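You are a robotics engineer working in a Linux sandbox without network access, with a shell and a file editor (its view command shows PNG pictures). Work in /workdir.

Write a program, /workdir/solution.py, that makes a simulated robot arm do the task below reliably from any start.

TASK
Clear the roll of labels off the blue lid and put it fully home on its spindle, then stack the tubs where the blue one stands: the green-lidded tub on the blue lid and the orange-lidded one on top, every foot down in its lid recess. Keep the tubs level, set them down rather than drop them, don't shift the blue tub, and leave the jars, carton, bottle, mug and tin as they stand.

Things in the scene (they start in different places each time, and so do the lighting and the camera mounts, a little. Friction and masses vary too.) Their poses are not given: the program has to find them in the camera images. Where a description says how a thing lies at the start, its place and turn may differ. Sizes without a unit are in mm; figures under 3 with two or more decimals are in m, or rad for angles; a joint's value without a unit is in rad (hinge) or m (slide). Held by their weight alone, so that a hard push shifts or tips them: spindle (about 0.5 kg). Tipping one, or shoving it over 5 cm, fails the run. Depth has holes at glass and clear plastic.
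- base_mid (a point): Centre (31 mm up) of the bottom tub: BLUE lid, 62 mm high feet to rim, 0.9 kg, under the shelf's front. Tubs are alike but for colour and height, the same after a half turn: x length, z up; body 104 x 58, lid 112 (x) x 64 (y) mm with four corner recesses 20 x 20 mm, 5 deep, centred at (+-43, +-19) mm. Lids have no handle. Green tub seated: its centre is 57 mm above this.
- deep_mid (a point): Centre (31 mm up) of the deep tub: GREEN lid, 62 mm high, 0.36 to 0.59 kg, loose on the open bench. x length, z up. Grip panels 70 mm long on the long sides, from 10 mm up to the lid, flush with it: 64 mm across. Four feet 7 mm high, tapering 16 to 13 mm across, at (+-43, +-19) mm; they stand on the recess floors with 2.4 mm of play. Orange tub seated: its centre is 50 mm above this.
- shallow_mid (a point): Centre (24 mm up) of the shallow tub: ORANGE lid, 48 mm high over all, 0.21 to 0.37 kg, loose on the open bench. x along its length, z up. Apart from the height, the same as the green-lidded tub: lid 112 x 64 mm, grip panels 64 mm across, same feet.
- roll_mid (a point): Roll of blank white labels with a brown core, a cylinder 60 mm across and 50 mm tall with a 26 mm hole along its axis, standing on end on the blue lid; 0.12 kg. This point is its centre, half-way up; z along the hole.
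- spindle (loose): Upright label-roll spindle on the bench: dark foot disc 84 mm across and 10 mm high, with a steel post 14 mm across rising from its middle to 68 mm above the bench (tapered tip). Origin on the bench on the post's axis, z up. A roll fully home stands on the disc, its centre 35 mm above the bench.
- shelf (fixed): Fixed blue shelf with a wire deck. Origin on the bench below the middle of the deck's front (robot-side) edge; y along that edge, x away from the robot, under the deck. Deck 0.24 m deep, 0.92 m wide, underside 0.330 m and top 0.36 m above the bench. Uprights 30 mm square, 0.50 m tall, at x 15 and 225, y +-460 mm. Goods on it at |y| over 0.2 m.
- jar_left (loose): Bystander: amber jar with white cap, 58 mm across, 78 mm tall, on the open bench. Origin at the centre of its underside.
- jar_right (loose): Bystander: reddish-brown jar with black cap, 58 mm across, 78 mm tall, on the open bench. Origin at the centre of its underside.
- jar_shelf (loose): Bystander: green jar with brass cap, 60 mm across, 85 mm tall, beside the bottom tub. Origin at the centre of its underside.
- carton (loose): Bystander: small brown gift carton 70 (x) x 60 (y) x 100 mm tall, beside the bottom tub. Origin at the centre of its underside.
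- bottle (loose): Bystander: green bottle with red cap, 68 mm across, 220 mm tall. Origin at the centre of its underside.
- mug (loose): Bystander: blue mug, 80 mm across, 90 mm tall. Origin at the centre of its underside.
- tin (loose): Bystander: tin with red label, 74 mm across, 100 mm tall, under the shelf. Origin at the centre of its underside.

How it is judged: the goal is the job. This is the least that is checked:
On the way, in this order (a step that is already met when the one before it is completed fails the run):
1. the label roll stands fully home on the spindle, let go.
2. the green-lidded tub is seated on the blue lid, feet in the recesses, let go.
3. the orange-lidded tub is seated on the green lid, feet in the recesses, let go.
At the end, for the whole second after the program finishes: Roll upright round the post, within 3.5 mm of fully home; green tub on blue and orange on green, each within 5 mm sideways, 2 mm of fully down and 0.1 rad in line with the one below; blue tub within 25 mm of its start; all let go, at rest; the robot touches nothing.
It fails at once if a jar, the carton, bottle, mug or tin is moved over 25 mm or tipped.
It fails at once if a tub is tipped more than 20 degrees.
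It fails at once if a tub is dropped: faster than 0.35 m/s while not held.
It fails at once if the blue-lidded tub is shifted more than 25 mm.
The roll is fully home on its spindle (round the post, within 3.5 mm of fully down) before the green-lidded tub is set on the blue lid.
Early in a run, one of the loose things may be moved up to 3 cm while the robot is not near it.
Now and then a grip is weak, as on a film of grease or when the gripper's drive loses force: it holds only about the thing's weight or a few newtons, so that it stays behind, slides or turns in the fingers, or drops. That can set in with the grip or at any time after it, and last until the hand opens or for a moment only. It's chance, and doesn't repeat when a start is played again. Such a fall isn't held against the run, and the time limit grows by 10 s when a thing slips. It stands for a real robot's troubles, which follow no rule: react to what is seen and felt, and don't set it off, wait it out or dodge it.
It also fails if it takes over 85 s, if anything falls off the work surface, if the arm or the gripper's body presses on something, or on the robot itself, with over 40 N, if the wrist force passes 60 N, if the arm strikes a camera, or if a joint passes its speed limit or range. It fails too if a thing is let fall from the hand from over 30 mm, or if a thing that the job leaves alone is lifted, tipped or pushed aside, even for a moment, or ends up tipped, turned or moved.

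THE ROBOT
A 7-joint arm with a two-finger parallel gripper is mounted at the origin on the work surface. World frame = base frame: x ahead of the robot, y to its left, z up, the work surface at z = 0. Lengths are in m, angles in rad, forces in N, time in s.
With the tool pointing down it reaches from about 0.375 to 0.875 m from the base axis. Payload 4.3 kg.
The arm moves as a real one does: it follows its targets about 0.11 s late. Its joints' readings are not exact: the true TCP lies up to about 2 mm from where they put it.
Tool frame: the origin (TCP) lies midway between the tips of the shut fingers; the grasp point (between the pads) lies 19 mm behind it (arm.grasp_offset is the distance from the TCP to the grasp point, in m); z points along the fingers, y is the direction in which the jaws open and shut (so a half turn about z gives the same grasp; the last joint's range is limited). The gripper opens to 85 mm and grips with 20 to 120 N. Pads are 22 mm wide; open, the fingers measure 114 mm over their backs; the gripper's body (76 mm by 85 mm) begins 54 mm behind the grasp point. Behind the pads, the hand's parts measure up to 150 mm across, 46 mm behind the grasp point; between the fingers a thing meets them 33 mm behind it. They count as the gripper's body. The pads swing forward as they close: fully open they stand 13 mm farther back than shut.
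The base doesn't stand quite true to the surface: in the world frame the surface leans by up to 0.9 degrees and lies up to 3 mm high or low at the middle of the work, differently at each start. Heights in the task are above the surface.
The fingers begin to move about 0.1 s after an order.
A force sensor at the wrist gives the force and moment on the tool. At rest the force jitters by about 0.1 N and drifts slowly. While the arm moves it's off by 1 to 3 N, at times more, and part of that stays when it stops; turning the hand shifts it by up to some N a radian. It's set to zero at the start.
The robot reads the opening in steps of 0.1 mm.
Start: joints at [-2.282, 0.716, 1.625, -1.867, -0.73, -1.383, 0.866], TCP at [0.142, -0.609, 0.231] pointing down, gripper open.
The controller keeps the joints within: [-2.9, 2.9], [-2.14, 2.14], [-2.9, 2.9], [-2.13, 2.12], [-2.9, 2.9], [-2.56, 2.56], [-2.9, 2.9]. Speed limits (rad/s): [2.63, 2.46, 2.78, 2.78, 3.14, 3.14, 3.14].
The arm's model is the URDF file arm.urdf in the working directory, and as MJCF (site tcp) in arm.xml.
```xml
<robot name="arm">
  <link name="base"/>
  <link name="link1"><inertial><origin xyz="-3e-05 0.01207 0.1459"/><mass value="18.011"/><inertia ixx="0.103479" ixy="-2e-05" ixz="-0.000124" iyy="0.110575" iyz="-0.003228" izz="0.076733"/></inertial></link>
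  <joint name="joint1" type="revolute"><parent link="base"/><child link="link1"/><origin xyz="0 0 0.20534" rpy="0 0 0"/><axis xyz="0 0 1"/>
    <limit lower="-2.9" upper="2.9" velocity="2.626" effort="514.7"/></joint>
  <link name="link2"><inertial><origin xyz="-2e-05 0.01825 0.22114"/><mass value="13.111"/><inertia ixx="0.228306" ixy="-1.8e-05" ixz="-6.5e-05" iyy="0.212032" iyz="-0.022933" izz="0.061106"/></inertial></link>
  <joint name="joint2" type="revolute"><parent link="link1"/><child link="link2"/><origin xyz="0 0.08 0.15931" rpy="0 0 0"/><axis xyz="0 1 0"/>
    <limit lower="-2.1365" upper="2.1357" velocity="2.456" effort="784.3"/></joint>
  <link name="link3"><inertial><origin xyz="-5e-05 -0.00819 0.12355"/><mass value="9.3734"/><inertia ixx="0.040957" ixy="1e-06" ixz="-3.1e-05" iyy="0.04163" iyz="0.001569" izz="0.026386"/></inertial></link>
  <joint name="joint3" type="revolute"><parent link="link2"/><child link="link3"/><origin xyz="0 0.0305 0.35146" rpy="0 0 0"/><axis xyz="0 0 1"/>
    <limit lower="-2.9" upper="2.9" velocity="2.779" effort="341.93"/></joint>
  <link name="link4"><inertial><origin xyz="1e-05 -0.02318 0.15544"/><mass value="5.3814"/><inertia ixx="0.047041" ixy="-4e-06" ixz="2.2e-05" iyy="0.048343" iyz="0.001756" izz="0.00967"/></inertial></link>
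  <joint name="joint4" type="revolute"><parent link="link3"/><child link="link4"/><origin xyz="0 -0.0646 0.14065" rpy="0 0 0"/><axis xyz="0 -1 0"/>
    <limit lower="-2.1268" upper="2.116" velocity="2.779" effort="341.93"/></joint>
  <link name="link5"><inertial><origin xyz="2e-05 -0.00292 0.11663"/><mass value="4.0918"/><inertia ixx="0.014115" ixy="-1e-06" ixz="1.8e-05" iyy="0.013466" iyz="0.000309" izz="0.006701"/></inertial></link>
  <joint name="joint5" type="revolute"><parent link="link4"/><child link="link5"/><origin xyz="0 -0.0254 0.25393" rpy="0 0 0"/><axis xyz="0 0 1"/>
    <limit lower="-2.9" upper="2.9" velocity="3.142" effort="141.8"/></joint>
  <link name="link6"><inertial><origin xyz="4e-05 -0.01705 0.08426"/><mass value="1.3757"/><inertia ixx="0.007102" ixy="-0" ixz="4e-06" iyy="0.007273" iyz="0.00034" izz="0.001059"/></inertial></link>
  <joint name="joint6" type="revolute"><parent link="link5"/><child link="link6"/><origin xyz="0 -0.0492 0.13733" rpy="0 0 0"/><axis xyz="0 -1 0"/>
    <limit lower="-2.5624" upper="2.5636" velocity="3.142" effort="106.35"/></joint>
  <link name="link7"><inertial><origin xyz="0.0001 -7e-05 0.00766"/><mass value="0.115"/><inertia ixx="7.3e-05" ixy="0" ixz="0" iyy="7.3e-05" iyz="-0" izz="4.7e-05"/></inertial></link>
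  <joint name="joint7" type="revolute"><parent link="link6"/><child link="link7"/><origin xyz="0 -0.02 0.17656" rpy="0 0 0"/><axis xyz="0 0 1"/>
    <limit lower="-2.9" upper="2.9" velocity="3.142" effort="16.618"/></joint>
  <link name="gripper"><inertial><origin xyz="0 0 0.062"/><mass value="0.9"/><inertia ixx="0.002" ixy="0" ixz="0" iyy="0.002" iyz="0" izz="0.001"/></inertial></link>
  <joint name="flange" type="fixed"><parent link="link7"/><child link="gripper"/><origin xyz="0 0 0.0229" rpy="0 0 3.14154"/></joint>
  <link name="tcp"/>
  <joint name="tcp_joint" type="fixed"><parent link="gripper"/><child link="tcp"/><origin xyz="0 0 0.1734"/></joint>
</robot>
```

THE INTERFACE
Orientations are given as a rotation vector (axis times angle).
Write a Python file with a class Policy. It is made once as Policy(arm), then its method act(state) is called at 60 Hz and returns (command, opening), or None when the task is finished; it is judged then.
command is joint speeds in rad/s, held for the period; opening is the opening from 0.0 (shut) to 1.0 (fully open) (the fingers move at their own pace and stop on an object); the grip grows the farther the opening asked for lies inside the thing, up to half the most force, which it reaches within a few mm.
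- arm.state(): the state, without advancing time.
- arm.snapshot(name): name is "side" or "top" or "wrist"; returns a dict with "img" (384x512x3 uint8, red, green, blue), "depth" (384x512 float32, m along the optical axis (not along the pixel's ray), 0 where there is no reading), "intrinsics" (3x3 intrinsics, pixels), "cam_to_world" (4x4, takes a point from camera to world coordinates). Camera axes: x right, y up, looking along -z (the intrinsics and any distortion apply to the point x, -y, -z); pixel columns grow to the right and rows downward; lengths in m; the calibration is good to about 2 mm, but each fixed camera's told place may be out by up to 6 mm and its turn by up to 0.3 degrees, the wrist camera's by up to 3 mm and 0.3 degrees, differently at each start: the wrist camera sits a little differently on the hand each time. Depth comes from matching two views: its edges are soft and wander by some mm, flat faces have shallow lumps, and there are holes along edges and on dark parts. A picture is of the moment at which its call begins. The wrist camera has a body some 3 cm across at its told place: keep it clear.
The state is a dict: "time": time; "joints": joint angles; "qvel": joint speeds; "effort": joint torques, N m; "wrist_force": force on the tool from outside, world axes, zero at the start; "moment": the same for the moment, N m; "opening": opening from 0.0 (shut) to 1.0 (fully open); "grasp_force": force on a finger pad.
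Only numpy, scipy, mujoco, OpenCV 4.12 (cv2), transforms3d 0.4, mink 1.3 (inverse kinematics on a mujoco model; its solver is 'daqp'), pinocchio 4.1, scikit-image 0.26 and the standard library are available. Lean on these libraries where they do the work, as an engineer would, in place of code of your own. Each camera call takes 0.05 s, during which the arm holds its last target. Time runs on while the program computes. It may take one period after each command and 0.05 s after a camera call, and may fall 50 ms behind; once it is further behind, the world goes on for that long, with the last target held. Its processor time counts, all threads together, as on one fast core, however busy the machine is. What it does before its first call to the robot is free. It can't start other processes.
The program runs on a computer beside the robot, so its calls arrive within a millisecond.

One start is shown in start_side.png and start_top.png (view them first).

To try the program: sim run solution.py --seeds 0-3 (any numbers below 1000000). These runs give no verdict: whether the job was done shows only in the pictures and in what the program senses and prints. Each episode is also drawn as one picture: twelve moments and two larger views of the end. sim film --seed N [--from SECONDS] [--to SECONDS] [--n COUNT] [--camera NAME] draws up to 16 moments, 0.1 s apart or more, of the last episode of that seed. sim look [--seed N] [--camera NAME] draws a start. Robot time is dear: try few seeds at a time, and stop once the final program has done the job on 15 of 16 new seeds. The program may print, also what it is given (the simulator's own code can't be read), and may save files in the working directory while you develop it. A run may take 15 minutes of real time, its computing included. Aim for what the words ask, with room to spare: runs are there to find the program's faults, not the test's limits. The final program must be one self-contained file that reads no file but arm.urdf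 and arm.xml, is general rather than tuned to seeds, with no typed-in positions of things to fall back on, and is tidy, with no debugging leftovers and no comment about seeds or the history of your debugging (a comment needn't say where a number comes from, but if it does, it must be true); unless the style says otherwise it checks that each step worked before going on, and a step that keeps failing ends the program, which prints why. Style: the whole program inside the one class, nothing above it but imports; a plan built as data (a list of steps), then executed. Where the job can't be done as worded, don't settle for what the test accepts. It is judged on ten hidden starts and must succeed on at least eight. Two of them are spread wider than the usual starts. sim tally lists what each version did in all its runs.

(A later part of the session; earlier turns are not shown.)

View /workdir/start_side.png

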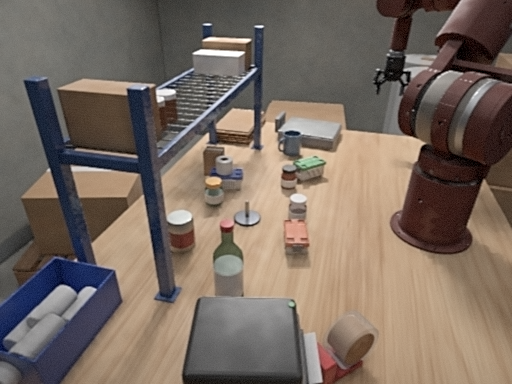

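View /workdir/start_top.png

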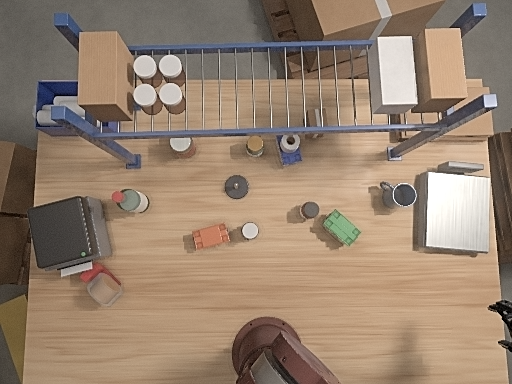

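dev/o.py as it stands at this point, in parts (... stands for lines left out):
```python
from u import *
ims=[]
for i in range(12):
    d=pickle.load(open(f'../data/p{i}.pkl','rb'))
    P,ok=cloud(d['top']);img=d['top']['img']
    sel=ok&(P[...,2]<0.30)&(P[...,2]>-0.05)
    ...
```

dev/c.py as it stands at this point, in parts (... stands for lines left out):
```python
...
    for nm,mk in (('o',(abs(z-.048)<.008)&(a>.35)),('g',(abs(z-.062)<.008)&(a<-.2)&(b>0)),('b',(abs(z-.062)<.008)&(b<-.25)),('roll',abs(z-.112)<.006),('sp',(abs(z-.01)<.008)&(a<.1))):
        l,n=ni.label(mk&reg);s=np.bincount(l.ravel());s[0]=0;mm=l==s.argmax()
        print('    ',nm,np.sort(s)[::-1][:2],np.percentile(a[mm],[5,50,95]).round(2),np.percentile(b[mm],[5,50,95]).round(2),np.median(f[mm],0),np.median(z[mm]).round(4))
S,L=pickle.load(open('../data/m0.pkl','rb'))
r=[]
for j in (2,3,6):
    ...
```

```bash
cd /workdir; cat > solution.py <<'E'
import itertools
from types import SimpleNamespace

import cv2
import mink
import mujoco
import numpy as np
from scipy import ndimage
from scipy.interpolate import CubicSpline
from scipy.optimize import least_squares
from scipy.spatial import ConvexHull, cKDTree
from scipy.spatial.transform import Rotation


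class Policy:
    """Puts the label roll on its spindle, then stacks the tubs under the shelf.

    The shelf forbids a vertical hand at the stack, so things are carried with the hand
    tilted about its jaw axis and the wrist camera on the low side. A tub that cannot be
    reached that way is first moved and turned with whatever grasp does reach it.

    Geometry is in the bench frame (z is height above the bench). A thing's pose is a 4x4
    matrix at the middle of its top face (for the spindle, of its disc). A hand pose is
    (x, y, z, yaw, tilt): the TCP, the heading of the fingers, and their lean from vertical.
    """

    class Fault(Exception):
        """A step did not work."""

    RATE = 60
    JOBS = (("roll", "spindle"), ("green", "blue"), ("orange", "green"))
    MAX_FAULTS = 5

    # Things: length, width, height.
    SIZE = {"blue": (.112, .064, .062), "green": (.112, .064, .062), "orange": (.112, .064, .048),
            "roll": (.060, .060, .050), "spindle": (.084, .084, .010)}
    TUBS = ("blue", "green", "orange")
    LID_THICKNESS = .012
    RECESS_DEPTH = .005
    POST_RADIUS = .007
    POST_LENGTH = .058
    # Ranges of log(red / green) and log(green / blue).
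    COLOUR = {"blue": (-.7, .1, -1.2, -.14), "green": (-1., -.1, .12, .9), "orange": (.31, .9, .13, .9),
              "roll": (-.1, .13, -.1, .14), "spindle": (-.12, .12, -.12, .13)}
    CLUTTER_TOP = .235

    # Hand and arm.
    OPEN, SHUT = .92, .45
    STROKE = .085
    ELBOW_SWIVEL = -1.1   # joint 3: with the elbow out to the left the wrist comes closest to the base
    JOINT_SPEED = np.array([2.63, 2.46, 2.78, 2.78, 3.14, 3.14, 3.14])
    TILTS = np.radians([28, 32, 36, 40, 44])
    STANDOFF = .07
    HOVER = .016
    ROOM = .02            # clearance beyond which nothing is gained
    TIGHT = .004          # least clearance accepted
    # Spheres (x, y, z, radius) that cover the hand, in the tool frame, and the arm's links.
    HAND = np.array(
        [(x, s * .046, z, .009) for s in (-1, 1) for x in (-.004, .004) for z in (-.016, -.034)]
        + [(0, s * y, z, r) for s in (-1, 1) for y, z, r in
           ((.049, -.052, .015), (.059, -.069, .016), (.052, -.092, .017), (.026, -.08, .022))]
        + [(0, 0, z, .042) for z in (-.115, -.145, -.175)]
        + [(0, 0, z, .034) for z in (-.21, -.24, -.27, -.3)])
    LINKS = {"link2": [(0, .03, z, .09) for z in (.2, .28, .36)],
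             "link3": [(0, y, .14, .1) for y in (-.06, 0, .05)],
             "link4": [(0, -.025, z, .068) for z in (.12, .18, .24, .3)],
             "link5": [(0, y, .137, .068) for y in (-.05, 0, .05)]}
    CAMERA_RADIUS = .024

    # ------------------------------------------------------------------ plan and executor

    def __init__(self, arm):
        self.arm = arm
        self.model = mujoco.MjModel.from_xml_path("arm.xml")
        self.config = mink.Configuration(self.model)
        self.tcp_task = mink.FrameTask("tcp", "site", position_cost=1., orientation_cost=.3)
        self.swivel_task = mink.PostureTask(self.model, cost=np.eye(7)[2])
        self.swivel_task.set_target(np.full(7, self.ELBOW_SWIVEL))

        self.state = None
        self.joints = None            # joint target: the integral of the commands
        self.pose = None              # hand pose that the joint target stands for
        self.opening = 1.
        self.bench = np.eye(4)        # bench frame -> base frame
        self.top_fix = np.eye(4)      # the top camera's told world -> bench frame
        self.shelf = None
        self.camera = None            # wrist camera -> tool frame
        self.hand = None
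        self.things = {}
        self.clutter = np.empty((0, 3))
        self.obstacles = None
        self.held = None              # name, pose in the tool frame and hand pose at pick-up

        self.plan = self.build_plan()
        self.commands = self.execute()

    def build_plan(self):
        """The steps, each with its arguments and the index to resume at if it fails."""
        plan = [(self.survey, (), 0), (self.unfold, (), 1)]
        for job in self.JOBS:
            first = len(plan)
            plan += [(step, job, first) for step in
                     (self.find, self.make_reachable, self.pick, self.carry, self.seat, self.check)]
        return plan + [(self.withdraw, (), len(plan))]

    def execute(self):
        index, faults = 0, {}
        while index < len(self.plan):
            step, args, resume = self.plan[index]
            label = " ".join((step.__name__,) + args[:1])
            try:
                yield from step(*args)
                index += 1
            except self.Fault as fault:
                self.say(f"{label}: {fault}")
                faults[resume] = faults.get(resume, 0) + 1
                yield from self.recover()
                if faults[resume] >= self.MAX_FAULTS:
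                    self.say(f"giving up: '{label}' keeps failing ({fault})")
                    return
                index = resume
        self.say("done")

    def act(self, state):
        self.state = state
        if self.joints is None:
            self.joints = np.array(state["joints"])
        command = next(self.commands, None)
        return None if command is None else (command, self.opening)

    def say(self, text):
        print(f"{self.state['time']:5.1f} s  {text}")

    # ------------------------------------------------------------------ steps

    def survey(self):
        """Find the bench, the shelf and the things while the arm is out of the way."""
        yield from self.wait(.02)
        self.top_fix = self.levelling(self.view("top")) @ self.top_fix
        self.bench = np.linalg.inv(self.top_fix)
        self.camera = np.linalg.inv(self.bench @ self.tool_now()) @ self.arm.snapshot("wrist")["cam_to_world"]
        self.hand = np.vstack([self.HAND, [*self.camera[:3, 3], self.CAMERA_RADIUS]])
        top = self.view("top")
        self.shelf = self.locate_shelf(top)
        for name in self.SIZE:
            self.spot(top, name)
        if "blue" not in self.things:
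            raise self.Fault("the blue tub is not in sight")
        self.absorb(top)

    def unfold(self):
        """Swing into the working posture and look over the bench from in front of the stack."""
        goal = self.lookout(self.things["blue"][1, 3])
        end = self.solve(goal)
        if end is None:
            raise self.Fault("cannot reach the lookout")
        self.map_obstacles()
        s = np.linspace(0, 1, 21)[:, None]
        paths = [self.joints + s * (end - self.joints) - 4 * s * (1 - s) * rise * np.eye(7)[1]
                 for rise in (.45, .55, .35, .65)]
        path = max(paths, key=lambda qs: min(2 * self.ROOM, *map(self.body_clearance, qs)))
        yield from self.follow(path, speed=.7)
        self.pose = goal
        yield from self.wait(.15)
        wrist = self.view("wrist")
        level = self.levelling(wrist)
        self.bench = self.bench @ np.linalg.inv(level)
        self.look_around()

    def find(self, name, base):
        """Refresh the picture of the bench, searching from above for whatever is not known."""
        self.look_around()
        for side in (np.clip(self.pose[1], -.3, .3), 0, -.25, .25):
            if name in self.things and base in self.things:
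                return
            yield from self.travel(self.lookout(side))
            yield from self.wait(.15)
            self.look_around()
        if name not in self.things or base not in self.things:
            raise self.Fault(f"cannot find the {base if name in self.things else name}")

    def make_reachable(self, name, base):
        """Move a tub to an open spot if no grasp suits both where it is and the stack."""
        if name not in self.TUBS:
            return
        tilts = self.tilts_for(name, base)
        direct = self.best_grasp(name, tilts)
        if direct and direct.room >= .6 * self.ROOM:
            return
        other = self.best_grasp(name, dict.fromkeys(np.radians([0, 15, -15, 30, -30]), self.ROOM))
        if direct and not (other and other.room > direct.room + self.TIGHT):
            return
        self.say(f"turning the {name} tub first")
        yield from self.take(name, other)
        yield from self.put_aside(next(iter(tilts)))

    def pick(self, name, base):
        yield from self.take(name, self.best_grasp(name, self.tilts_for(name, base)), base)

    def carry(self, name, base):
        self.map_obstacles()
        lift = self.HOVER + (self.POST_LENGTH if name == "roll" else self.RECESS_DEPTH)
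        options = []
        for seat in self.seats(name, base, self.held.grip):
            room = self.rate([seat, self.raised(seat, lift)])
            options.append((room - .002 * abs(seat[3] - self.pose[3]), room, seat))
        _, room, seat = max(options, key=lambda option: option[0])
        if room < self.TIGHT:
            raise self.Fault(f"no room for the hand at the {base}")
        yield from self.travel(self.raised(seat, lift))

    def seat(self, name, base):
        """Line the held thing up on its base by sight and lower it until it is felt to be home."""
        depth = self.POST_LENGTH if name == "roll" else self.RECESS_DEPTH
        for nudge in ((0, 0), (0, 0), (.0025, 0), (-.0025, 0), (0, .0025), (0, -.0025)):
            yield from self.settle()
            wrist = self.view("wrist")
            self.measure_grip(wrist)
            self.refine(wrist, base, required=name == "roll")
            seat = min(self.seats(name, base, self.held.grip, self.pose[3]),
                       key=lambda pose: abs(pose[3] - self.pose[3]))
            seat[:2] += nudge
            above = self.raised(seat, depth + .006)
            if self.rate([above, seat]) < self.TIGHT:
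                raise self.Fault(f"no room for the hand at the {base}")
            if np.linalg.norm(seat[:2] - self.pose[:2]) > .005:
                yield from self.line(self.raised(seat, depth + self.HOVER))
            yield from self.line(above)
            yield from self.settle()
            short = yield from self.lower(seat, careful=depth)
            if short < (.006 if name == "roll" else .0032):
                yield from self.let_go()
                return
            self.say(f"the {name} stopped {short * 1000:.1f} mm short of home")
            yield from self.line(self.raised(seat, depth + self.HOVER))
        raise self.Fault("it will not go home")

    def check(self, name, base):
        """See that the thing, now let go, stands where it should."""
        yield from self.wait(.1)
        wrist = self.view("wrist")
        self.refine(wrist, name)
        if name in self.TUBS:
            self.refine(wrist, base, required=False)
        offset = np.linalg.inv(self.home(name, base)) @ self.things[name]
        aside, up = np.linalg.norm(offset[:2, 3]), offset[2, 3]
        turn = abs(np.arcsin(offset[1, 0])) if name in self.TUBS else 0.
        lean = np.linalg.norm(offset[:2, 2])
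        self.say(f"{name} on {base}: {aside * 1000:.1f} mm aside, {up * 1000:.1f} mm up, "
                 f"turned {turn:.3f} rad, leaning {lean:.3f} rad")
        limits = (.0045, .002, .08, .03) if name in self.TUBS else (.009, .0035, 1., .08)
        if np.any(np.array([aside, abs(up), turn, lean]) > limits):
            raise self.Fault("it is not seated")

    def withdraw(self):
        yield from self.line(self.backed(self.pose, .04))
        yield from self.wait(.3)

    def recover(self):
        """End up with an open hand clear of everything, without dropping what is still held."""
        if self.pose is None:
            return
        yield from self.wait(.1)
        self.pose = self.hand_pose(self.tool_at(self.joints), self.pose[3])
        for _ in range(3):
            try:
                if self.held and self.gripping() and np.linalg.norm(self.pose[:2] - self.held.origin[:2]) > .01:
                    yield from self.put_aside(self.TILTS[2])
                elif self.held and self.gripping():
                    yield from self.lower(self.held.origin)
                    yield from self.let_go()
                elif self.held:
                    self.held = None
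                    yield from self.let_go()
                    yield from self.wait(.4)
                elif self.pose[2] < self.CLUTTER_TOP:
                    yield from self.line(self.way_out(self.pose, .03))
                return
            except self.Fault as fault:
                self.say(f"recovering: {fault}")
                self.pose = self.hand_pose(self.tool_at(self.joints), self.pose[3])

    # ------------------------------------------------------------------ handling

    def take(self, name, grasp, base=None):
        """Look closely at a thing, grip it, lift it a little and see that it came along."""
        if grasp is None:
            raise self.Fault("no grasp is both clear and within reach")
        self.opening = self.OPEN
        self.map_obstacles()
        yield from self.travel(grasp.standoff)
        yield from self.wait(.2)
        wrist = self.view("wrist")
        self.spot(wrist, name)
        self.refine(wrist, name)
        if name == "roll":
            self.refine(wrist, "blue", required=False)
        self.absorb(wrist)
        self.map_obstacles(without=name)
        pose = min(self.grasps(name, grasp.tilt, grasp.pose[3]), key=lambda p: abs(p[3] - grasp.pose[3]))
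        entry = pose + .65 * (grasp.standoff - grasp.pose)
        if self.rate([entry, pose]) < max(self.TIGHT, grasp.room / 2) - .001:
            raise self.Fault("there is less room than there seemed")
        yield from self.line(entry)
        yield from self.line(pose, speed=.15, max_force=12.)
        yield from self.settle(.0012)
        yield from self.set_fingers(self.SHUT)
        grip = np.linalg.inv(self.tool_now()) @ self.aligned(self.things.pop(name), name, pose)
        self.held = SimpleNamespace(name=name, grip=grip, origin=pose)
        yield from self.line(self.raised(pose, self.HOVER), speed=.1)
        yield from self.wait(.15)
        self.measure_grip(self.view("wrist"))
        if (grip[:3, 3] - self.held.grip[:3, 3]) @ self.tool(pose)[2, :3] > .005:
            raise self.Fault("it slid in the fingers")

    def put_aside(self, tilt):
        """Set the held thing down on the nearest open spot where a tilted grasp can reach it."""
        name, grip = self.held.name, self.held.grip
        self.map_obstacles()
        here = (self.tool(self.pose) @ grip)[:2, 3]
        spots = [here] + [r * np.array([np.cos(a), np.sin(a)])
                          for r in np.arange(.42, .6, .035) for a in np.arange(-.7, .71, .07)]
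        options = [(xy, np.arctan2(xy[1], xy[0]) + turn) for xy in spots for turn in np.radians([0, 25, 50, 75])]
        options.sort(key=lambda o: np.linalg.norm(o[0] - here) + .05 * abs(o[1] - self.pose[3]))
        best_room, best = self.TIGHT, None
        for xy, yaw in options:
            place = self.upright([*xy, self.SIZE[name][2]], yaw)
            down = self.hand_pose(place @ np.linalg.inv(grip), yaw, grip)
            again = self.hand_pose(place @ self.tool(self.grasp_on(name, tilt)), yaw)
            room = min(self.clearance([down], carrying=True)[0], self.clearance([again])[0])
            if room > best_room:
                room = min(room, self.rate([down, again, self.raised(again, self.STANDOFF)]))
                if room > best_room:
                    best_room, best = room, down
                if room >= self.ROOM:
                    break
        if best is None:
            raise self.Fault("no open spot to set it down")
        yield from self.travel(self.raised(best, self.HOVER))
        self.held.origin = best
        yield from self.wait(.1)
        self.measure_grip(self.view("wrist"))
        sunk = self.SIZE[name][2] + self.HOVER - (self.tool(self.pose) @ self.held.grip)[2, 3]
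        yield from self.lower(self.raised(best, np.clip(sunk, 0, self.HOVER)))
        yield from self.let_go()

    def lower(self, goal, careful=0.):
        """Go down until the load is taken; returns how far above the goal that happened.

        The pace is slow near the goal and near the height `careful` above it."""
        yield from self.wait(.05)
        start, unloaded = self.pose.copy(), self.state["wrist_force"][2]
        height = start[2] - goal[2]
        while height > -.005:
            slow = height < .007 or abs(height - careful) < .008
            height -= (.014 if slow else .05) / self.RATE
            self.pose[2] = goal[2] + height
            yield self.step_to(self.solve(self.pose, self.joints))
            if self.state["wrist_force"][2] - unloaded > 4.:
                break
            if not self.gripping():
                raise self.Fault("the grip was lost")
        touch = self.pose.copy()
        touch[2] = self.tool_now()[2, 3]
        yield from self.line(touch, speed=.1, max_force=np.inf)
        return touch[2] - goal[2]

    def let_go(self):
        """Open the fingers and back away."""
        if self.held:
            self.things[self.held.name] = self.tool_now() @ self.held.grip
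        name, self.held = self.held and self.held.name, None
        yield from self.set_fingers(self.OPEN)
        self.map_obstacles(without=name)
        yield from self.line(self.way_out(self.pose, self.STANDOFF))

    def set_fingers(self, opening):
        self.opening = opening
        yield from self.wait(.2)
        for _ in range(30):
            before = self.state["opening"]
            yield from self.wait(.05)
            if abs(self.state["opening"] - before) < .003:
                return

    def gripping(self):
        return self.state["opening"] * self.STROKE > self.SIZE[self.held.name][1] - .009

    def measure_grip(self, wrist):
        """Update the held thing's pose in the hand."""
        seen = self.fit(wrist, self.held.name, wrist.tool @ self.held.grip, loose=True)
        if seen is None:
            raise self.Fault("it is not where it should be in the hand")
        self.held.grip = np.linalg.inv(wrist.tool) @ seen

    # ------------------------------------------------------------------ choosing hand poses

    def grasp_on(self, name, tilt):
        """Hand pose in the thing's frame: pads over its middle, knuckles clear of its top."""
        knuckles = .052 * np.cos(tilt) - .0195 * abs(np.sin(tilt))
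        depth = .027 if name == "roll" else min(.028, knuckles - .007)
        return np.array([.02 * np.sin(tilt), 0, -depth, 0, tilt])

    def symmetries(self, name, pose, yaw=None):
        """The poses that look the same as this one and that leave the jaw axis level."""
        if name in self.TUBS:
            return [pose, pose @ self.upright((0, 0, 0), np.pi)]
        if pose[2, 2] > .7:
            yaws = np.radians(np.arange(-75, 190, 15)) if yaw is None else [yaw]
            return [self.upright(pose[:3, 3], a) for a in yaws]
        half = self.SIZE[name][2] / 2
        middle, lying = pose[:3, 3] - half * pose[:3, 2], []
        for axis in np.array([1, -1])[:, None] * pose[:3, 2] * (1, 1, 0):
            axis /= np.linalg.norm(axis)
            frame = np.eye(4)
            frame[:3] = np.c_[(0, 0, -1), np.cross(axis, (0, 0, -1)), axis, middle + half * axis]
            lying.append(frame)
        return lying

    def aligned(self, pose, name, hand):
        """The symmetric copy of a thing's pose whose y axis is the hand's jaw axis."""
        jaws = -self.tool(hand)[:3, 1]
        return max(self.symmetries(name, pose, hand[3]), key=lambda copy: -copy[:3, 1] @ jaws)

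    def grasps(self, name, tilt, yaw=None):
        local = self.tool(self.grasp_on(name, tilt))
        return [self.hand_pose(copy @ local, yaw) for copy in self.symmetries(name, self.things[name], yaw)]

    def home(self, name, base):
        """Where a thing stands when it is seated on its base."""
        rise = self.SIZE[name][2] - (self.RECESS_DEPTH if name in self.TUBS else 0)
        return self.things[base] @ self.upright((0, 0, rise), 0)

    def seats(self, name, base, grip, yaw=None):
        return [self.hand_pose(copy @ np.linalg.inv(grip), yaw, grip)
                for copy in self.symmetries(name, self.home(name, base), yaw)]

    def tilts_for(self, name, base):
        """The tilts with which the thing can be put on its base, with the room each leaves there."""
        self.map_obstacles(without=name)
        if name == "roll":
            lying = self.things[name][2, 2] < .7
            return dict.fromkeys(self.TILTS[:-3:-1] if lying else self.TILTS, self.ROOM)
        rooms = {}
        for tilt in self.TILTS:
            grip = np.linalg.inv(self.tool(self.grasp_on(name, tilt)))
            rooms[tilt] = max(self.rate([seat, self.raised(seat, self.HOVER + self.RECESS_DEPTH)])
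                              for seat in self.seats(name, base, grip))
        most = max(rooms.values())
        if most < self.TIGHT:
            raise self.Fault(f"no room for the hand at the {base}")
        return {tilt: room for tilt, room in rooms.items() if room >= .75 * most}

    def best_grasp(self, name, tilts):
        """The grasp with the most room; among equals, the earliest tilt and the least turn."""
        self.map_obstacles(without=name)
        bearing = np.arctan2(*self.things[name][1::-1, 3])
        best = None
        for tilt, limit in tilts.items():
            for pose in sorted(self.grasps(name, tilt), key=lambda p: abs(p[3] - bearing)):
                floor = best.room + .001 if best else self.TIGHT
                if min(limit, self.clearance([pose])[0]) <= floor:
                    continue
                standoff = self.way_out(pose, self.STANDOFF)
                room = min(limit, self.rate([pose, (pose + standoff) / 2, standoff, self.raised(pose, self.HOVER)]))
                if room > floor:
                    best = SimpleNamespace(pose=pose, standoff=standoff, tilt=tilt, room=room)
        return best

    def way_out(self, pose, distance):
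        """Straight up, or back along the fingers where that is clearer."""
        ends = (self.raised(pose, distance), self.backed(pose, distance))
        return max(ends, key=lambda end: self.rate([(pose + end) / 2, end]))

    def lookout(self, y):
        """A pose above the clutter and in front of the shelf."""
        front = (self.shelf @ (0, y - self.shelf[1, 3], 0, 1))[0]
        return np.array([max(front - .13, .49), y, .27, np.arctan2(y, front) / 2, np.radians(20)])

    @staticmethod
    def raised(pose, height):
        return pose + (0, 0, height, 0, 0)

    def backed(self, pose, distance):
        return pose - np.r_[distance * self.tool(pose)[:3, 2], 0, 0]

    # ------------------------------------------------------------------ frames and kinematics

    @staticmethod
    def upright(position, yaw):
        c, s = np.cos(yaw), np.sin(yaw)
        x, y, z = position
        return np.array([[c, -s, 0, x], [s, c, 0, y], [0, 0, 1, z], [0, 0, 0, 1.]])

    @staticmethod
    def apply(frame, points):
        return points @ frame[:3, :3].T + frame[:3, 3]

    @staticmethod
    def tool(pose):
        x, y, z, yaw, tilt = pose
        cy, sy, ct, st = np.cos(yaw), np.sin(yaw), np.cos(tilt), np.sin(tilt)
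        return np.array([[-cy * ct, -sy, cy * st, x], [-sy * ct, cy, sy * st, y], [-st, 0, -ct, z], [0, 0, 0, 1]])

    def hand_pose(self, tool, yaw=None, grip=None):
        """The hand pose nearest a tool frame, wrapped to near `yaw`, keeping a held thing in place."""
        near = np.arctan2(tool[1, 3], tool[0, 3]) + 1.6 if yaw is None else yaw
        heading = near + (np.arctan2(-tool[0, 1], tool[1, 1]) - near + np.pi) % (2 * np.pi) - np.pi
        pose = np.r_[tool[:3, 3], heading, np.arctan2(-tool[2, 0], -tool[2, 2])]
        if grip is not None:
            foot = grip @ (0, 0, -self.SIZE[self.held.name][2] if self.held else 0, 1)
            pose[:3] += ((tool - self.tool(pose)) @ foot)[:3]
        return pose

    def tool_at(self, joints):
        self.config.update(joints)
        return np.linalg.inv(self.bench) @ self.config.get_transform_frame_to_world("tcp", "site").as_matrix()

    def tool_now(self):
        return self.tool_at(self.state["joints"])

    def solve(self, pose, seed=None):
        """Joint angles for a hand pose in the working posture, or None if it is out of reach."""
        target = self.bench @ self.tool(pose)
        if seed is None:
            wrist = target[:2, 3] - .37 * target[:2, 2]
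            bearing = np.arctan2(wrist[1], wrist[0])
            seed = np.array([bearing + .6, 1.2, self.ELBOW_SWIVEL, -1.8, 1.5, -1.1, 2. - .7 * (pose[3] - bearing)])
        self.config.update(seed)
        self.tcp_task.set_target(mink.SE3.from_matrix(target))
        for _ in range(14):
            step = mink.solve_ik(self.config, [self.tcp_task, self.swivel_task], 1., "daqp", 1e-6, limits=[])
            size = np.abs(step).max()
            self.config.integrate_inplace(step, min(1., .5 / max(size, 1e-9)))
            if size < .004:
                joints = self.config.q
                inside = np.all(np.abs(joints) < self.model.jnt_range[:, 1] - .035)
                return joints if inside and joints[5] < -.25 and joints[3] < -.3 else None
        return None

    def solve_path(self, poses):
        path = [self.joints]
        for pose in poses[1:]:
            path.append(self.solve(pose, path[-1]))
            if path[-1] is None:
                return None
        return np.array(path)

    # ------------------------------------------------------------------ clearance

    def outline(self, name, step):
        """Points on the top and bottom faces of a thing, in its own frame."""
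        length, width, height = self.SIZE[name]
        axes = [np.linspace(-size / 2, size / 2, int(size / step) + 2) for size in (length, width)]
        points = np.array(list(itertools.product(*axes, (0, -height))))
        if name not in self.TUBS:
            points[:, :2] /= np.maximum(1, np.linalg.norm(points[:, :2], axis=1) / (width / 2))[:, None]
        return points

    def map_obstacles(self, without=None):
        """Turn the clutter and the known things into columns standing on the bench."""
        parts = [self.clutter]
        for name, pose in self.things.items():
            if name != without:
                parts.append(self.apply(pose, self.outline(name, .004)))
                if name == "spindle":
                    parts.append(self.apply(pose, np.array([[0, 0, self.POST_LENGTH]])))
        points, cell = np.vstack(parts), .005
        corner = points[:, :2].min(axis=0) - .04
        index = np.round((points[:, :2] - corner) / cell).astype(int)
        top = np.zeros(index.max(axis=0) + 9, np.float32)
        np.maximum.at(top, tuple(index.T), points[:, 2])
        # Of the glass bottle only the cap has depth: widen tall things by its shoulder.
        shoulder = cv2.getStructuringElement(cv2.MORPH_ELLIPSE, (11, 11))
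        top = np.maximum(top, cv2.dilate(np.where(top > .19, top, 0), shoulder))
        top = ndimage.grey_closing(top, 3)
        foot = ndimage.grey_erosion(top, 3)
        cells = np.argwhere(top > .005)
        top, foot = top[tuple(cells.T)], foot[tuple(cells.T)]
        layers = [np.c_[corner + cells * cell, top - drop][top - drop >= foot]
                  for drop in np.arange(0, self.CLUTTER_TOP, .008)]
        self.obstacles = cKDTree(np.vstack(layers), balanced_tree=False)

    def gaps(self, centres, radii):
        """Distance from each sphere to the clutter and to the shelf's deck, goods and uprights."""
        reach = radii.max() + 2 * self.ROOM
        gap = self.obstacles.query(centres, distance_upper_bound=reach)[0]
        local = self.apply(np.linalg.inv(self.shelf), centres)
        local[..., 1] = np.abs(local[..., 1])
        for low, high in (((0, 0, .33), (.24, .475, .36)), ((0, .2, .36), (.24, .475, .53)),
                          ((0, .445, 0), (.24, .475, .5))):
            gap = np.minimum(gap, np.linalg.norm(local - np.clip(local, low, high), axis=-1))
        return gap - radii

    def clearance(self, poses, carrying=False):
        """Room round the hand, and what it carries, at each pose."""
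        spheres = self.hand
        if carrying and self.held:
            load = self.apply(self.held.grip, self.outline(self.held.name, .033))
            spheres = np.vstack([spheres, np.c_[load, np.full(len(load), .003)]])
        centres = np.array([self.apply(self.tool(pose), spheres[:, :3]) for pose in poses])
        return self.gaps(centres, spheres[:, 3]).min(axis=1)

    def body_clearance(self, joints):
        """Room round the arm and the hand."""
        centres, radii = [self.apply(self.tool_at(joints), self.hand[:, :3])], [self.hand[:, 3]]
        to_bench = np.linalg.inv(self.bench)
        for link, spheres in self.LINKS.items():
            body, spheres = self.config.data.body(link), np.array(spheres)
            centres.append(self.apply(to_bench, spheres[:, :3] @ body.xmat.reshape(3, 3).T + body.xpos))
            radii.append(spheres[:, 3])
        return self.gaps(np.vstack(centres), np.concatenate(radii)).min()

    def rate(self, poses):
        """The least room over some hand poses, capped at ROOM; negative if one is out of reach."""
        room, joints = self.ROOM, None
        for pose in poses:
            joints = self.solve(pose, joints)
            if joints is None:
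                return -1.
            room = min(room, self.body_clearance(joints))
        return room

    # ------------------------------------------------------------------ motion

    def travel(self, goal):
        """Move along the cheapest of a family of Bezier curves that is clear and within reach."""
        start = self.pose
        if np.abs(goal - start).max() < .001:
            return
        s = np.linspace(0, 1, 21)
        basis = np.c_[(1 - s) ** 3, 3 * s * (1 - s) ** 2, 3 * s * s * (1 - s), s ** 3]
        bends = [(x, 0, z) for x in (0, -.08, -.17, .08) for z in (0, .07, .14, .22, .3)]
        curves = []
        for first, second, turns in itertools.product(bends, bends, ((1 / 3, 2 / 3), (.8, 1), (0, .2))):
            along = np.array([0, .08 if any(first) else 1 / 3, .92 if any(second) else 2 / 3, 1])
            control = start + np.c_[along, along, along, (0, *turns, 1), (0, *turns, 1)] * (goal - start)
            control[1:3, :3] += (first, second)
            curves.append(control)
        curves = basis @ np.array(curves)
        steps = np.diff(curves, axis=1) * (1, 1, 1, .1, .1)
        cost = np.linalg.norm(steps, axis=2).sum(axis=1) + 4 * np.abs(steps).max(axis=(1, 2))
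        if self.held:
            tall = cKDTree(self.clutter[:, :2])
            cost += .3 * np.isfinite(tall.query(curves[:, ::2, :2], distance_upper_bound=.05)[0]).mean(axis=1)

        ends = self.clearance([start, goal], carrying=True) - .003
        ranked = []
        for curve in curves[np.argsort(cost)[:400]]:
            away = np.linalg.norm(curve[:, None, :3] - curve[[0, -1], :3], axis=2)
            wanted = np.minimum(1.25 * self.ROOM, (ends + .15 * away).min(axis=1))
            spare = (self.clearance(curve, carrying=True) - wanted).min()
            if spare >= 0 and (path := self.clear_path(curve)) is not None:
                break
            if -self.ROOM / 2 < spare < 0:
                ranked.append((spare, curve))
        else:
            ranked.sort(key=lambda option: -option[0])
            path = next((p for _, curve in ranked[:30] if (p := self.clear_path(curve)) is not None), None)
        if path is None:
            raise self.Fault("no clear way there")
        yield from self.follow(path, speed=.4 if self.held else .6)
        self.pose = goal.copy()

    def clear_path(self, curve):
        path = self.solve_path(curve)
        if path is None or np.abs(np.diff(path, axis=0)).max() > .5:
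            return None
        rooms = [self.body_clearance(joints) for joints in path[::2]]
        return path if min(rooms) >= .7 * min(rooms[0], rooms[-1], self.ROOM) - .001 else None

    def line(self, goal, speed=.25, max_force=20.):
        path = self.solve_path(np.linspace(self.pose, goal, 5))
        if path is None:
            raise self.Fault("the move is out of reach")
        yield from self.follow(path, speed, max_force)
        self.pose = goal.copy()

    def follow(self, path, speed, max_force=20.):
        """Run through joint waypoints from rest to rest, stopping on a knock or a lost grip."""
        knots = np.linspace(0, 1, len(path))
        spline = CubicSpline(knots, np.c_[path, [self.tool_at(joints)[:3, 3] for joints in path]])

        def sample(count):
            t = (np.arange(count) + .5) / count
            pace = np.sin(np.pi / 2 * np.minimum(1, np.minimum(t, 1 - t) / .35))
            return spline(np.r_[0, np.cumsum(pace) / pace.sum()])

        velocity = np.diff(sample(60), axis=0) * 60
        acceleration = np.diff(velocity, axis=0) * 60
        duration = max((np.abs(velocity[:, :7]) / (.7 * self.JOINT_SPEED)).max(),
                       np.linalg.norm(velocity[:, 7:], axis=1).max() / speed,
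                       np.sqrt(np.abs(acceleration[:, :7]).max() / 8.),
                       np.sqrt(np.linalg.norm(acceleration[:, 7:], axis=1).max() / 2.), .05)
        calm = np.array(self.state["wrist_force"])
        for joints in sample(int(np.ceil(duration * self.RATE)))[1:, :7]:
            yield self.step_to(joints)
            if np.linalg.norm(self.state["wrist_force"] - calm) > max_force:
                yield from self.halt()
                raise self.Fault("the hand met something")
            if self.held and not self.gripping():
                yield from self.halt()
                raise self.Fault("the grip was lost")

    def halt(self):
        """Draw the joint target back to where the arm is."""
        for joints in np.linspace(self.joints, self.state["joints"], 11)[1:]:
            yield self.step_to(joints)

    def step_to(self, joints):
        if joints is None:
            raise self.Fault("the move is out of reach")
        command = (joints - self.joints) * self.RATE
        self.joints = np.array(joints)
        return command

    def wait(self, seconds):
        for _ in range(max(1, round(seconds * self.RATE))):
            yield np.zeros(7)

    def settle(self, tolerance=.0006):
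        """Wait for the arm to catch up with its target."""
        yield from self.wait(.15)
        for _ in range(12):
            if np.linalg.norm(self.tool_now()[:3, 3] - self.pose[:3]) < tolerance:
                return
            yield from self.wait(.05)

    # ------------------------------------------------------------------ seeing

    def view(self, camera):
        """A picture with a bench-frame point and two colour ratios for each pixel."""
        shot = self.arm.snapshot(camera)
        depth, lens = shot["depth"], shot["intrinsics"]
        to_bench = self.top_fix if camera == "top" else np.linalg.inv(self.bench)
        frame = to_bench @ shot["cam_to_world"] @ np.diag([1., -1, -1, 1])
        rows, columns = np.indices(depth.shape, dtype=np.float32)
        rays = cv2.merge([(columns - np.float32(lens[0, 2])) / np.float32(lens[0, 0]) * depth,
                          (rows - np.float32(lens[1, 2])) / np.float32(lens[1, 1]) * depth, depth])
        red, green, blue = cv2.split(cv2.log(cv2.blur(shot["img"].astype(np.float32), (3, 3)) + 4))
        tool = self.tool_now() if camera == "top" else to_bench @ shot["cam_to_world"] @ np.linalg.inv(self.camera)
        spread = cv2.morphologyEx(depth, cv2.MORPH_GRADIENT, np.ones((3, 3)))
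        return SimpleNamespace(camera=camera, frame=frame, lens=lens, depth=depth, tool=tool,
                               points=cv2.transform(rays, frame[:3]), valid=depth > 0,
                               smooth=(depth > 0) & (spread < .035 * depth),
                               warm=red - green, yellow=green - blue, lit=green > np.log(24))

    def coloured(self, view, name):
        warm_low, warm_high, yellow_low, yellow_high = self.COLOUR[name]
        return (view.lit & (view.warm > warm_low) & (view.warm < warm_high)
                & (view.yellow > yellow_low) & (view.yellow < yellow_high))

    @staticmethod
    def in_reach(points):
        radius = np.hypot(points[..., 0], points[..., 1])
        return (radius > .25) & (radius < .95) & (points[..., 0] > 0)

    def levelling(self, view):
        """The small motion that brings the bench, as this view has it, to z = 0."""
        points = view.points[::4, ::4][view.smooth[::4, ::4]].astype(float)
        points = points[self.in_reach(points)]
        design, plane = np.c_[points[:, :2], np.ones(len(points))], np.zeros(3)
        for band in (.03, .012, .005, .004):
            flat = np.abs(points[:, 2] - design @ plane) < band
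            plane = np.linalg.lstsq(design[flat], points[flat, 2], rcond=None)[0]
        pivot = points[flat].mean(axis=0)
        level = np.eye(4)
        level[:3, :3] = Rotation.from_rotvec([-plane[1], plane[0], 0]).as_matrix()
        level[:3, 3] = pivot * (1, 1, 0) - level[:3, :3] @ pivot
        return level

    def locate_shelf(self, top):
        """The shelf's frame, from its front beam and its front uprights."""
        points = top.points[top.smooth & self.coloured(top, "blue")].astype(float)
        beam = points[(points[:, 2] > .335) & (points[:, 2] < .37) & (np.abs(points[:, 1]) < .35)]
        if len(beam) < 50:
            raise self.Fault("the shelf is not in sight")
        beam = beam[beam[:, 0] < np.percentile(beam[:, 0], 5) + .12]
        slope, _ = np.polyfit(beam[:, 1], beam[:, 0], 1)
        front = np.percentile(beam[:, 0] - slope * beam[:, 1], 5)
        shelf = self.upright((front, 0, 0), -np.arctan(slope))
        local = self.apply(np.linalg.inv(shelf), points)
        posts = local[(np.abs(local[:, 0] - .015) < .03) & (local[:, 2] > .15) & (local[:, 2] < .3), 1]
        sides = [np.median(side) - centre for side, centre in
                 ((posts[posts > .3], .45), (posts[posts < -.3], -.45)) if len(side)]
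        return shelf @ self.upright((0, np.mean(sides) if sides else 0, 0), 0)

    def look_around(self):
        """Bring the clutter and the things still on the open bench up to date."""
        for camera in ("top", "wrist"):
            view = self.view(camera)
            for name in ("spindle", "roll", "green", "orange"):
                if name not in self.things or self.things[name][2, 3] < self.SIZE[name][2] + .015:
                    self.spot(view, name)
            self.absorb(view)

    def absorb(self, view):
        """Add what a view shows to the clutter, and drop the clutter that it sees through."""
        seen = self.apply(np.linalg.inv(view.frame), self.clutter)
        pixel = np.round((seen @ view.lens.T)[:, 1::-1] / np.maximum(seen[:, 2:], .01)).astype(int)
        inside = np.all((pixel >= 0) & (pixel < view.depth.shape), axis=1) & (seen[:, 2] > .05)
        nearest = cv2.erode(view.depth, np.ones((3, 3)))
        gone = np.zeros(len(seen), bool)
        gone[inside] = nearest[tuple(pixel[inside].T)] > seen[inside, 2] + .015

        height = view.points[..., 2]
        overhead = cv2.dilate((view.valid & (height > self.CLUTTER_TOP)).astype(np.uint8), np.ones((5, 5))) > 0
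        use = view.smooth & ~overhead & (height > .018)
        stride = 1 if view.camera == "top" else 3
        fresh = view.points[::stride, ::stride][(use & ((view.depth < .6) | (stride == 1)))[::stride, ::stride]]
        fresh = fresh[self.in_reach(fresh)]
        in_tool = self.apply(np.linalg.inv(view.tool), fresh)
        fresh = fresh[np.any(np.abs(in_tool[:, :2]) > (.055, .09), axis=1) | (in_tool[:, 2] > .015)]

        points = np.vstack([fresh, self.clutter[~gone]])
        for name, pose in self.things.items():
            points = points[self.box_distance(self.apply(np.linalg.inv(pose), points), name) > .011]
        voxels = np.round(points / .004).astype(np.int64) @ (1 << 20, 1 << 10, 1)
        self.clutter = points[np.unique(voxels, return_index=True)[1]]

    def box_distance(self, local, name):
        """Roughly how far points in a thing's frame are from the space it takes up."""
        length, width, height = self.SIZE[name]
        x, y, z = np.moveaxis(local, -1, 0)
        if name in self.TUBS:
            aside = np.maximum(np.abs(x) - length / 2, np.abs(y) - width / 2)
        else:
            aside = np.hypot(x, y) - width / 2
        above = z - (self.POST_LENGTH if name == "spindle" else 0)
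        return np.maximum(aside, np.maximum(above, -height - z))

    def patches(self, points):
        """Groups of points that hang together when seen from above."""
        if not len(points):
            return
        index = np.round((points[:, :2] - points[:, :2].min(axis=0)) / .004).astype(int) + 2
        grid = np.zeros(index.max(axis=0) + 3, bool)
        grid[tuple(index.T)] = True
        labels = ndimage.label(ndimage.binary_dilation(grid), np.ones((3, 3)))[0][tuple(index.T)]
        for label in np.flatnonzero(np.bincount(labels) >= 25):
            patch = points[labels == label]
            top = np.percentile(patch[:, 2], 80)
            face = np.abs(patch[:, 2] - top) < .011
            area = len(np.unique(index[labels == label][face] @ (1 << 10, 1))) * .004 ** 2
            yield patch[face], top, area

    def spot(self, view, name):
        """Note a rough pose for a thing if the view shows a patch of its colour, size and height."""
        length, width, height = self.SIZE[name]
        low, high = (.004, .02) if name == "spindle" else (height - .012, .19)
        stride = 1 if view.camera == "top" else 2
        points = view.points[::stride, ::stride][(view.valid & self.coloured(view, name))[::stride, ::stride]]
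        points = points[self.in_reach(points) & (points[:, 2] > low) & (points[:, 2] < high)]
        if name == "blue":
            return self.spot_blue(points)
        found = []
        for face, top, area in self.patches(points):
            centre, sides, angle = cv2.minAreaRect(face[:, :2] * 1000)
            long, short = max(sides) / 1000, min(sides) / 1000
            yaw = np.radians(angle) + (sides[0] < sides[1]) * np.pi / 2
            pose = self.upright([*np.array(centre) / 1000, top], yaw)
            if name == "roll":
                support = self.SIZE["blue"][2] if top > .1 else 0
                fits = .04 < long < .075 and area > .0008 and .043 < top - support < .064
                if fits and top - support > .055:
                    pose = self.lying_roll(face, top)
            else:
                fits = abs(long - length) < .015 and abs(short - width) < .015 and area > .45 * length * width
            if fits:
                found.append((area, pose))
        if found:
            self.things[name] = max(found, key=lambda option: option[0])[1]

    def spot_blue(self, points):
        """The roll and the shelf hide the blue lid's far end, so it is placed by its near end."""
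        local = self.apply(np.linalg.inv(self.shelf), points)
        local = local[(np.abs(local[:, 2] - self.SIZE["blue"][2]) < .012) & (np.abs(local[:, 1]) < .35)
                      & (np.abs(local[:, 0]) < .13)]
        face, top, _ = max(self.patches(local), key=lambda patch: patch[2], default=(None, 0, 0))
        if face is not None:
            near = np.percentile(face[:, 0], 3) + self.SIZE["blue"][0] / 2
            middle = np.percentile(face[:, 1], (3, 97)).mean()
            self.things["blue"] = self.shelf @ self.upright((near, middle, top), 0)

    def lying_roll(self, face, top):
        """Pose of the roll on its side: its axis runs along the ridge."""
        ridge = face[face[:, 2] > top - .002, :2].astype(float)
        axis = np.r_[np.linalg.eigh(np.cov(ridge.T))[1][:, 1], 0]
        _, width, height = self.SIZE["roll"]
        pose = np.eye(4)
        end = np.r_[ridge.mean(axis=0), top - width / 2] + axis * height / 2
        pose[:3] = np.c_[(0, 0, -1), np.cross(axis, (0, 0, -1)), axis, end]
        return pose

    def refine(self, wrist, name, required=True):
        """Replace a thing's pose by the one that fits a close view."""
        if name == "spindle":
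            self.spot(wrist, name)
        seen = self.fit(wrist, name, self.things[name], loose=required and name != "spindle")
        if seen is not None:
            self.things[name] = seen
        elif required:
            del self.things[name]
            raise self.Fault(f"the {name} is not where it was thought to be")

    def surface_distance(self, local, name):
        """Signed distance of points in a thing's frame from its surface."""
        x, y, z = local.T
        if name in self.TUBS:
            box = np.maximum(np.maximum(np.abs(x) - .056, np.abs(y) - .032), z)
            recess = np.maximum(np.abs(np.abs(x) - .043), np.abs(np.abs(y) - .019)) - .01
            return np.maximum(box, -np.maximum(recess, -self.RECESS_DEPTH - z))
        if name == "spindle":
            return np.minimum(np.hypot(x, y) - self.POST_RADIUS, z)
        return self.box_distance(local, name)

    def evidence(self, view, name, pose, margin):
        """The surface points of a thing near this pose and, for a lid, the pixels of its outline."""
        local = cv2.transform(view.points, np.linalg.inv(pose)[:3])
        near = view.valid & (self.box_distance(local, name) < margin)
        if name == "spindle":
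            radius, height = np.hypot(local[..., 0], local[..., 1]), local[..., 2]
            post = near & (radius < .007 + margin) & (height > .008) & (height < .045)
            disc = near & (radius > .02) & (radius < .035) & (np.abs(height) < .006)
            post = cv2.erode(post.astype(np.uint8), np.ones((5, 5))) > 0
            if post.sum() < 20:
                return np.empty((0, 3)), np.empty((0, 2))
            return np.vstack([self.thin(view.points[part & view.smooth], 150) for part in (post, disc)]), np.empty((0, 2))
        mask = self.coloured(view, name) & (cv2.dilate(near.astype(np.uint8), np.ones((9, 9))) > 0)
        mask = cv2.morphologyEx(mask.astype(np.uint8), cv2.MORPH_OPEN, np.ones((3, 3)))
        points = self.thin(view.points[(cv2.erode(mask, np.ones((5, 5))) > 0) & near & view.smooth], 300)
        contours = cv2.findContours(mask, cv2.RETR_EXTERNAL, cv2.CHAIN_APPROX_NONE)[0]
        if name not in self.TUBS or not contours:
            return points, np.empty((0, 2))
        # Keep the outline where it is convex (the latches notch it) and nothing stands in front.
        edge = max(contours, key=cv2.contourArea)[:, 0]
        rim = cv2.polylines(np.zeros_like(mask), [cv2.convexHull(edge)], True, 1, 3) > 0
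        above = view.valid & (mask == 0) & (local[..., 2] > .004)
        above[[0, -1]] = above[:, [0, -1]] = True
        hidden = cv2.dilate(above.astype(np.uint8), np.ones((11, 11))) > 0
        return points, self.thin(edge[(rim & ~hidden)[edge[:, 1], edge[:, 0]]], 200)

    @staticmethod
    def thin(rows, count):
        return rows[::len(rows) // count + 1].astype(float)

    def fit(self, view, name, pose, loose):
        """Fit a thing's shape to a wrist view, or None. Unless `loose` it is taken to stay level."""
        corners = np.array(list(itertools.product((-.056, .056), (-.032, .032), (0, -self.LID_THICKNESS))))
        to_camera = np.linalg.inv(view.frame)
        lean = .5 if loose else .001
        prior = np.array([.05, .05, .05, lean, lean, .5 if name in self.TUBS else .001])

        def moved(change):
            shift = np.eye(4)
            shift[:3, :3], shift[:3, 3] = cv2.Rodrigues(change[3:])[0], change[:3]
            return pose @ shift

        def misfit(change):
            trial = moved(change)
            errors = [self.surface_distance((points - trial[:3, 3]) @ trial[:3, :3], name)]
            if len(edge):
                seen = self.apply(to_camera @ trial, corners)
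                sides = ConvexHull((seen @ view.lens.T)[:, :2] / seen[:, 2:]).equations
                errors.append((edge @ sides[:, :2].T + sides[:, 2]).max(axis=1) * seen[:, 2].mean() / view.lens[0, 0])
            return np.concatenate(errors) / .0007

        def residuals(change, soften):
            errors = misfit(change)
            return np.r_[errors / soften(errors), change / prior]

        for margin, soften in ((.025, lambda e: (1 + e * e) ** .25), (.008, lambda e: (1 + e * e / 4) ** .5)):
            points, edge = self.evidence(view, name, pose, margin)
            if len(points) < 40:
                return None
            change = least_squares(residuals, np.zeros(6), args=(soften,), x_scale=[.001] * 3 + [.02] * 3,
                                   ftol=1e-3, max_nfev=20).x
            quality = np.median(np.abs(misfit(change)))
            pose = moved(change)
        return pose if quality < 2. else None
E
cat > dev/off.py <<'E'
import sys,os,time;os.chdir('/workdir');sys.path[:0]=['/workdir','/workdir/dev']
from u import *
from solution import Policy
class Arm:
    def __init__(s,d):s.d=d
    def snapshot(s,n):return s.d[n]
def desc(T): return f'{T[:3,3]*1000} yaw {np.degrees(np.arctan2(T[1,0],T[0,0])):.2f} up {T[:2,2]}'
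def make(i):
    d=pickle.load(open(f'data/p{i}.pkl','rb'));p=Policy(Arm(d));p.state=d['st'];p.joints=d['st']['joints'].copy()
    list(p.survey());return p
if __name__=='__main__':
  np.set_printoptions(precision=3)
  for i in range(12):
    t=time.process_time();p=make(i);print(i,round(time.process_time()-t,2),'shelf',desc(p.shelf),len(p.clutter))
    for k,T in p.things.items():print('    ',k,desc(T))
  p=make(0)
  S,L=pickle.load(open('data/m0.pkl','rb'))
  for j,names in enumerate((('green','orange','spindle','roll','blue'),('roll','blue'),('roll','blue'),('spindle',),('green','orange'),('orange',),('orange',))):
    p.arm.d=S[j];p.state=S[j]['st'];v=p.view('wrist')
    if j==0: print(p.levelling(v))
    for n in names:
        if n!='blue':p.spot(v,n)
        t=time.process_time();T=p.fit(v,n,p.things[n],n!='spindle');print(j,n,desc(p.things[n]),'->',T is not None and desc(T),round(time.process_time()-t,3))
E
python dev/off.py
```

```text
0 0.05 shelf [644.305 -12.38    0.   ] yaw -3.03 up [0. 0.] 10327
     blue [687.107  62.994  62.954] yaw -3.03 up [0. 0.]
     green [455.674 -39.936  62.077] yaw 177.08 up [0. 0.]
     orange [ 429.222 -163.541   49.03 ] yaw 41.72 up [0. 0.]
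     roll [686.726  68.378 110.351] yaw 0.98 up [0. 0.]
     spindle [472.769 199.784  11.851] yaw 90.71 up [0. 0.]
1 0.04 shelf [637.939  -7.079   0.   ] yaw -2.51 up [0. 0.] 10633
     blue [671.232  40.879  61.993] yaw -2.51 up [0. 0.]
     green [474.462 407.455  62.45 ] yaw 14.56 up [0. 0.]
     orange [ 513.714 -275.655   48.247] yaw 165.48 up [0. 0.]
     roll [661.209  32.44  110.157] yaw 165.51 up [0. 0.]
2 0.04 shelf [637.587  35.733   0.   ] yaw 2.71 up [0. 0.] 10689
     blue [664.126  21.123  61.798] yaw 2.71 up [0. 0.]
     green [438.932 287.525  63.034] yaw 41.33 up [0. 0.]
     orange [ 533.229 -297.927   48.755] yaw 142.95 up [0. 0.]
     roll [666.648  20.145 110.724] yaw 79.16 up [0. 0.]
     spindle [487.462  90.569  12.375] yaw 136.05 up [0. 0.]
3 0.04 shelf [631.642 -13.004   0.   ] yaw 0.64 up [0. 0.] 10151
     blue [655.179 -27.166  62.042] yaw 0.64 up [0. 0.]
     green [519.456 358.381  62.755] yaw 103.64 up [0. 0.]
     orange [485.66  126.158  50.05 ] yaw 176.82 up [0. 0.]
     roll [659.308 -36.658 110.318] yaw 7.32 up [0. 0.]
     spindle [ 501.122 -206.609   11.908] yaw 91.69 up [0. 0.]
4 0.04 shelf [645.504   1.106   0.   ] yaw -2.77 up [0. 0.] 10178
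     blue [677.551 -21.688  64.273] yaw -2.77 up [0. 0.]
     green [424.665  77.205  62.847] yaw 170.22 up [0. 0.]
     orange [ 578.916 -189.711   49.615] yaw 80.60 up [0. 0.]
     roll [679.91  -25.336 110.037] yaw 176.07 up [0. 0.]
     spindle [455.708 363.951  12.839] yaw 179.30 up [0. 0.]
5 0.04 shelf [611.878   3.018   0.   ] yaw 2.52 up [0. 0.] 10042
     blue [706.996 -25.072  67.476] yaw 2.52 up [0. 0.]
     green [ 474.144 -266.896   63.147] yaw 118.94 up [0. 0.]
     orange [529.132 392.888  48.934] yaw 99.74 up [0. 0.]
     roll [619.209 -14.002 111.341] yaw 131.68 up [0. 0.]
     spindle [567.77   92.562  12.465] yaw 89.53 up [0. 0.]
6 0.04 shelf [639.773  -8.484   0.   ] yaw -0.44 up [0. 0.] 10624
     blue [680.515  17.791  62.521] yaw -0.44 up [0. 0.]
     green [536.891  44.803  62.057] yaw 173.24 up [0. 0.]
     orange [515.505 365.34   48.92 ] yaw 131.68 up [0. 0.]
     roll [685.32   14.866 111.354] yaw 168.47 up [0. 0.]
7 0.04 shelf [640.934   0.      0.   ] yaw -1.41 up [0. 0.] 10556
     blue [671.894  90.905  62.162] yaw -1.41 up [0. 0.]
     green [ 568.097 -319.231   63.089] yaw 68.88 up [0. 0.]
     orange [512.525 185.763  49.   ] yaw 155.93 up [0. 0.]
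     roll [676.69   97.917 109.098] yaw 1.50 up [0. 0.]
     spindle [523.917 -85.906  11.299] yaw 0.77 up [0. 0.]
8 0.04 shelf [635.154  24.089   0.   ] yaw 1.68 up [0. 0.] 9980
     blue [668.559   7.905  64.261] yaw 1.68 up [0. 0.]
     green [ 430.856 -111.601   63.132] yaw 148.35 up [0. 0.]
     orange [ 518.776 -241.406   48.562] yaw 85.89 up [0. 0.]
     roll [658.558   4.73  110.539] yaw 179.56 up [0. 0.]
9 0.04 shelf [652.532  -8.91    0.   ] yaw 1.49 up [0. 0.] 10360
     blue [683.841  63.943  62.838] yaw 1.49 up [0. 0.]
     green [484.827 353.403  64.263] yaw 101.92 up [0. 0.]
     orange [485.264  37.79   49.853] yaw 147.20 up [0. 0.]
     roll [669.344  72.654 110.006] yaw 18.60 up [0. 0.]
10 0.04 shelf [646.289 -12.728   0.   ] yaw -2.03 up [0. 0.] 10692
     blue [676.706 -95.075  61.255] yaw -2.03 up [0. 0.]
     green [563.884 230.371  64.36 ] yaw 95.17 up [0. 0.]
     orange [ 477.348 -340.221   48.505] yaw 6.97 up [0. 0.]
     roll [672.87  -87.028 111.048] yaw 130.36 up [0. 0.]
11 0.04 shelf [625.961   0.13    0.   ] yaw -2.75 up [0. 0.] 9914
     blue [658.089  88.31   62.016] yaw -2.75 up [0. 0.]
     green [480.571  15.695  63.135] yaw 59.01 up [0. 0.]
     orange [449.085 237.298  49.07 ] yaw 162.06 up [0. 0.]
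     roll [662.325  83.942 111.971] yaw 177.07 up [0. 0.]
[[ 1.     0.     0.006 -0.   ]
 [ 0.     1.    -0.008  0.   ]
 [-0.006  0.008  1.    -0.001]
 [ 0.     0.     0.     1.   ]]
0 green [459.512 -41.078  66.237] yaw 178.53 up [0. 0.] -> [458.42  -40.858  65.81 ] yaw 178.04 up [-0.006  0.006] 0.026
0 orange [ 433.012 -165.114   53.18 ] yaw 42.35 up [0. 0.] -> [ 433.48  -163.833   52.946] yaw 41.95 up [-0.011  0.012] 0.021
0 spindle [472.538 195.79   12.511] yaw 98.10 up [0. 0.] -> [474.799 197.605  11.774] yaw 98.10 up [-0.  0.] 0.018
0 roll [688.608  70.746 116.141] yaw 31.18 up [0. 0.] -> [685.975  70.467 116.332] yaw 31.19 up [-0.023  0.01 ] 0.017
0 blue [687.107  62.994  62.954] yaw -3.03 up [0. 0.] -> [684.941  67.452  66.275] yaw 4.74 up [-0.01   0.007] 0.025
1 roll [653.529  67.874  87.034] yaw 0.00 up [-0.997 -0.077] -> False 0.029
1 blue [687.107  62.994  62.954] yaw -3.03 up [0. 0.] -> [683.462  67.281  67.477] yaw 3.88 up [-0.018  0.015] 0.032
2 roll [656.354  58.229  87.056] yaw 0.00 up [-0.872 -0.489] -> False 0.02
2 blue [687.107  62.994  62.954] yaw -3.03 up [0. 0.] -> [682.882  67.632  66.974] yaw 4.03 up [-0.004  0.007] 0.023
3 spindle [479.596 208.589  14.047] yaw 167.63 up [0. 0.] -> [479.102 210.664  13.49 ] yaw 167.63 up [-0.001  0.001] 0.016
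4 green [460.124 -38.698  65.829] yaw 177.67 up [0. 0.] -> [457.676 -39.134  65.375] yaw 178.06 up [-0.001  0.008] 0.026
4 orange [ 434.047 -164.885   52.688] yaw 41.86 up [0. 0.] -> [ 432.668 -161.636   52.352] yaw 42.17 up [-0.005  0.007] 0.022
5 orange [ 431.457 -155.685   51.843] yaw 41.96 up [0. 0.] -> [ 427.869 -160.165   51.496] yaw 42.70 up [-0.007  0.002] 0.023
6 orange [ 431.346 -156.005   51.86 ] yaw 42.60 up [0. 0.] -> [ 427.793 -159.763   51.564] yaw 42.45 up [-0.006  0.004] 0.021
```

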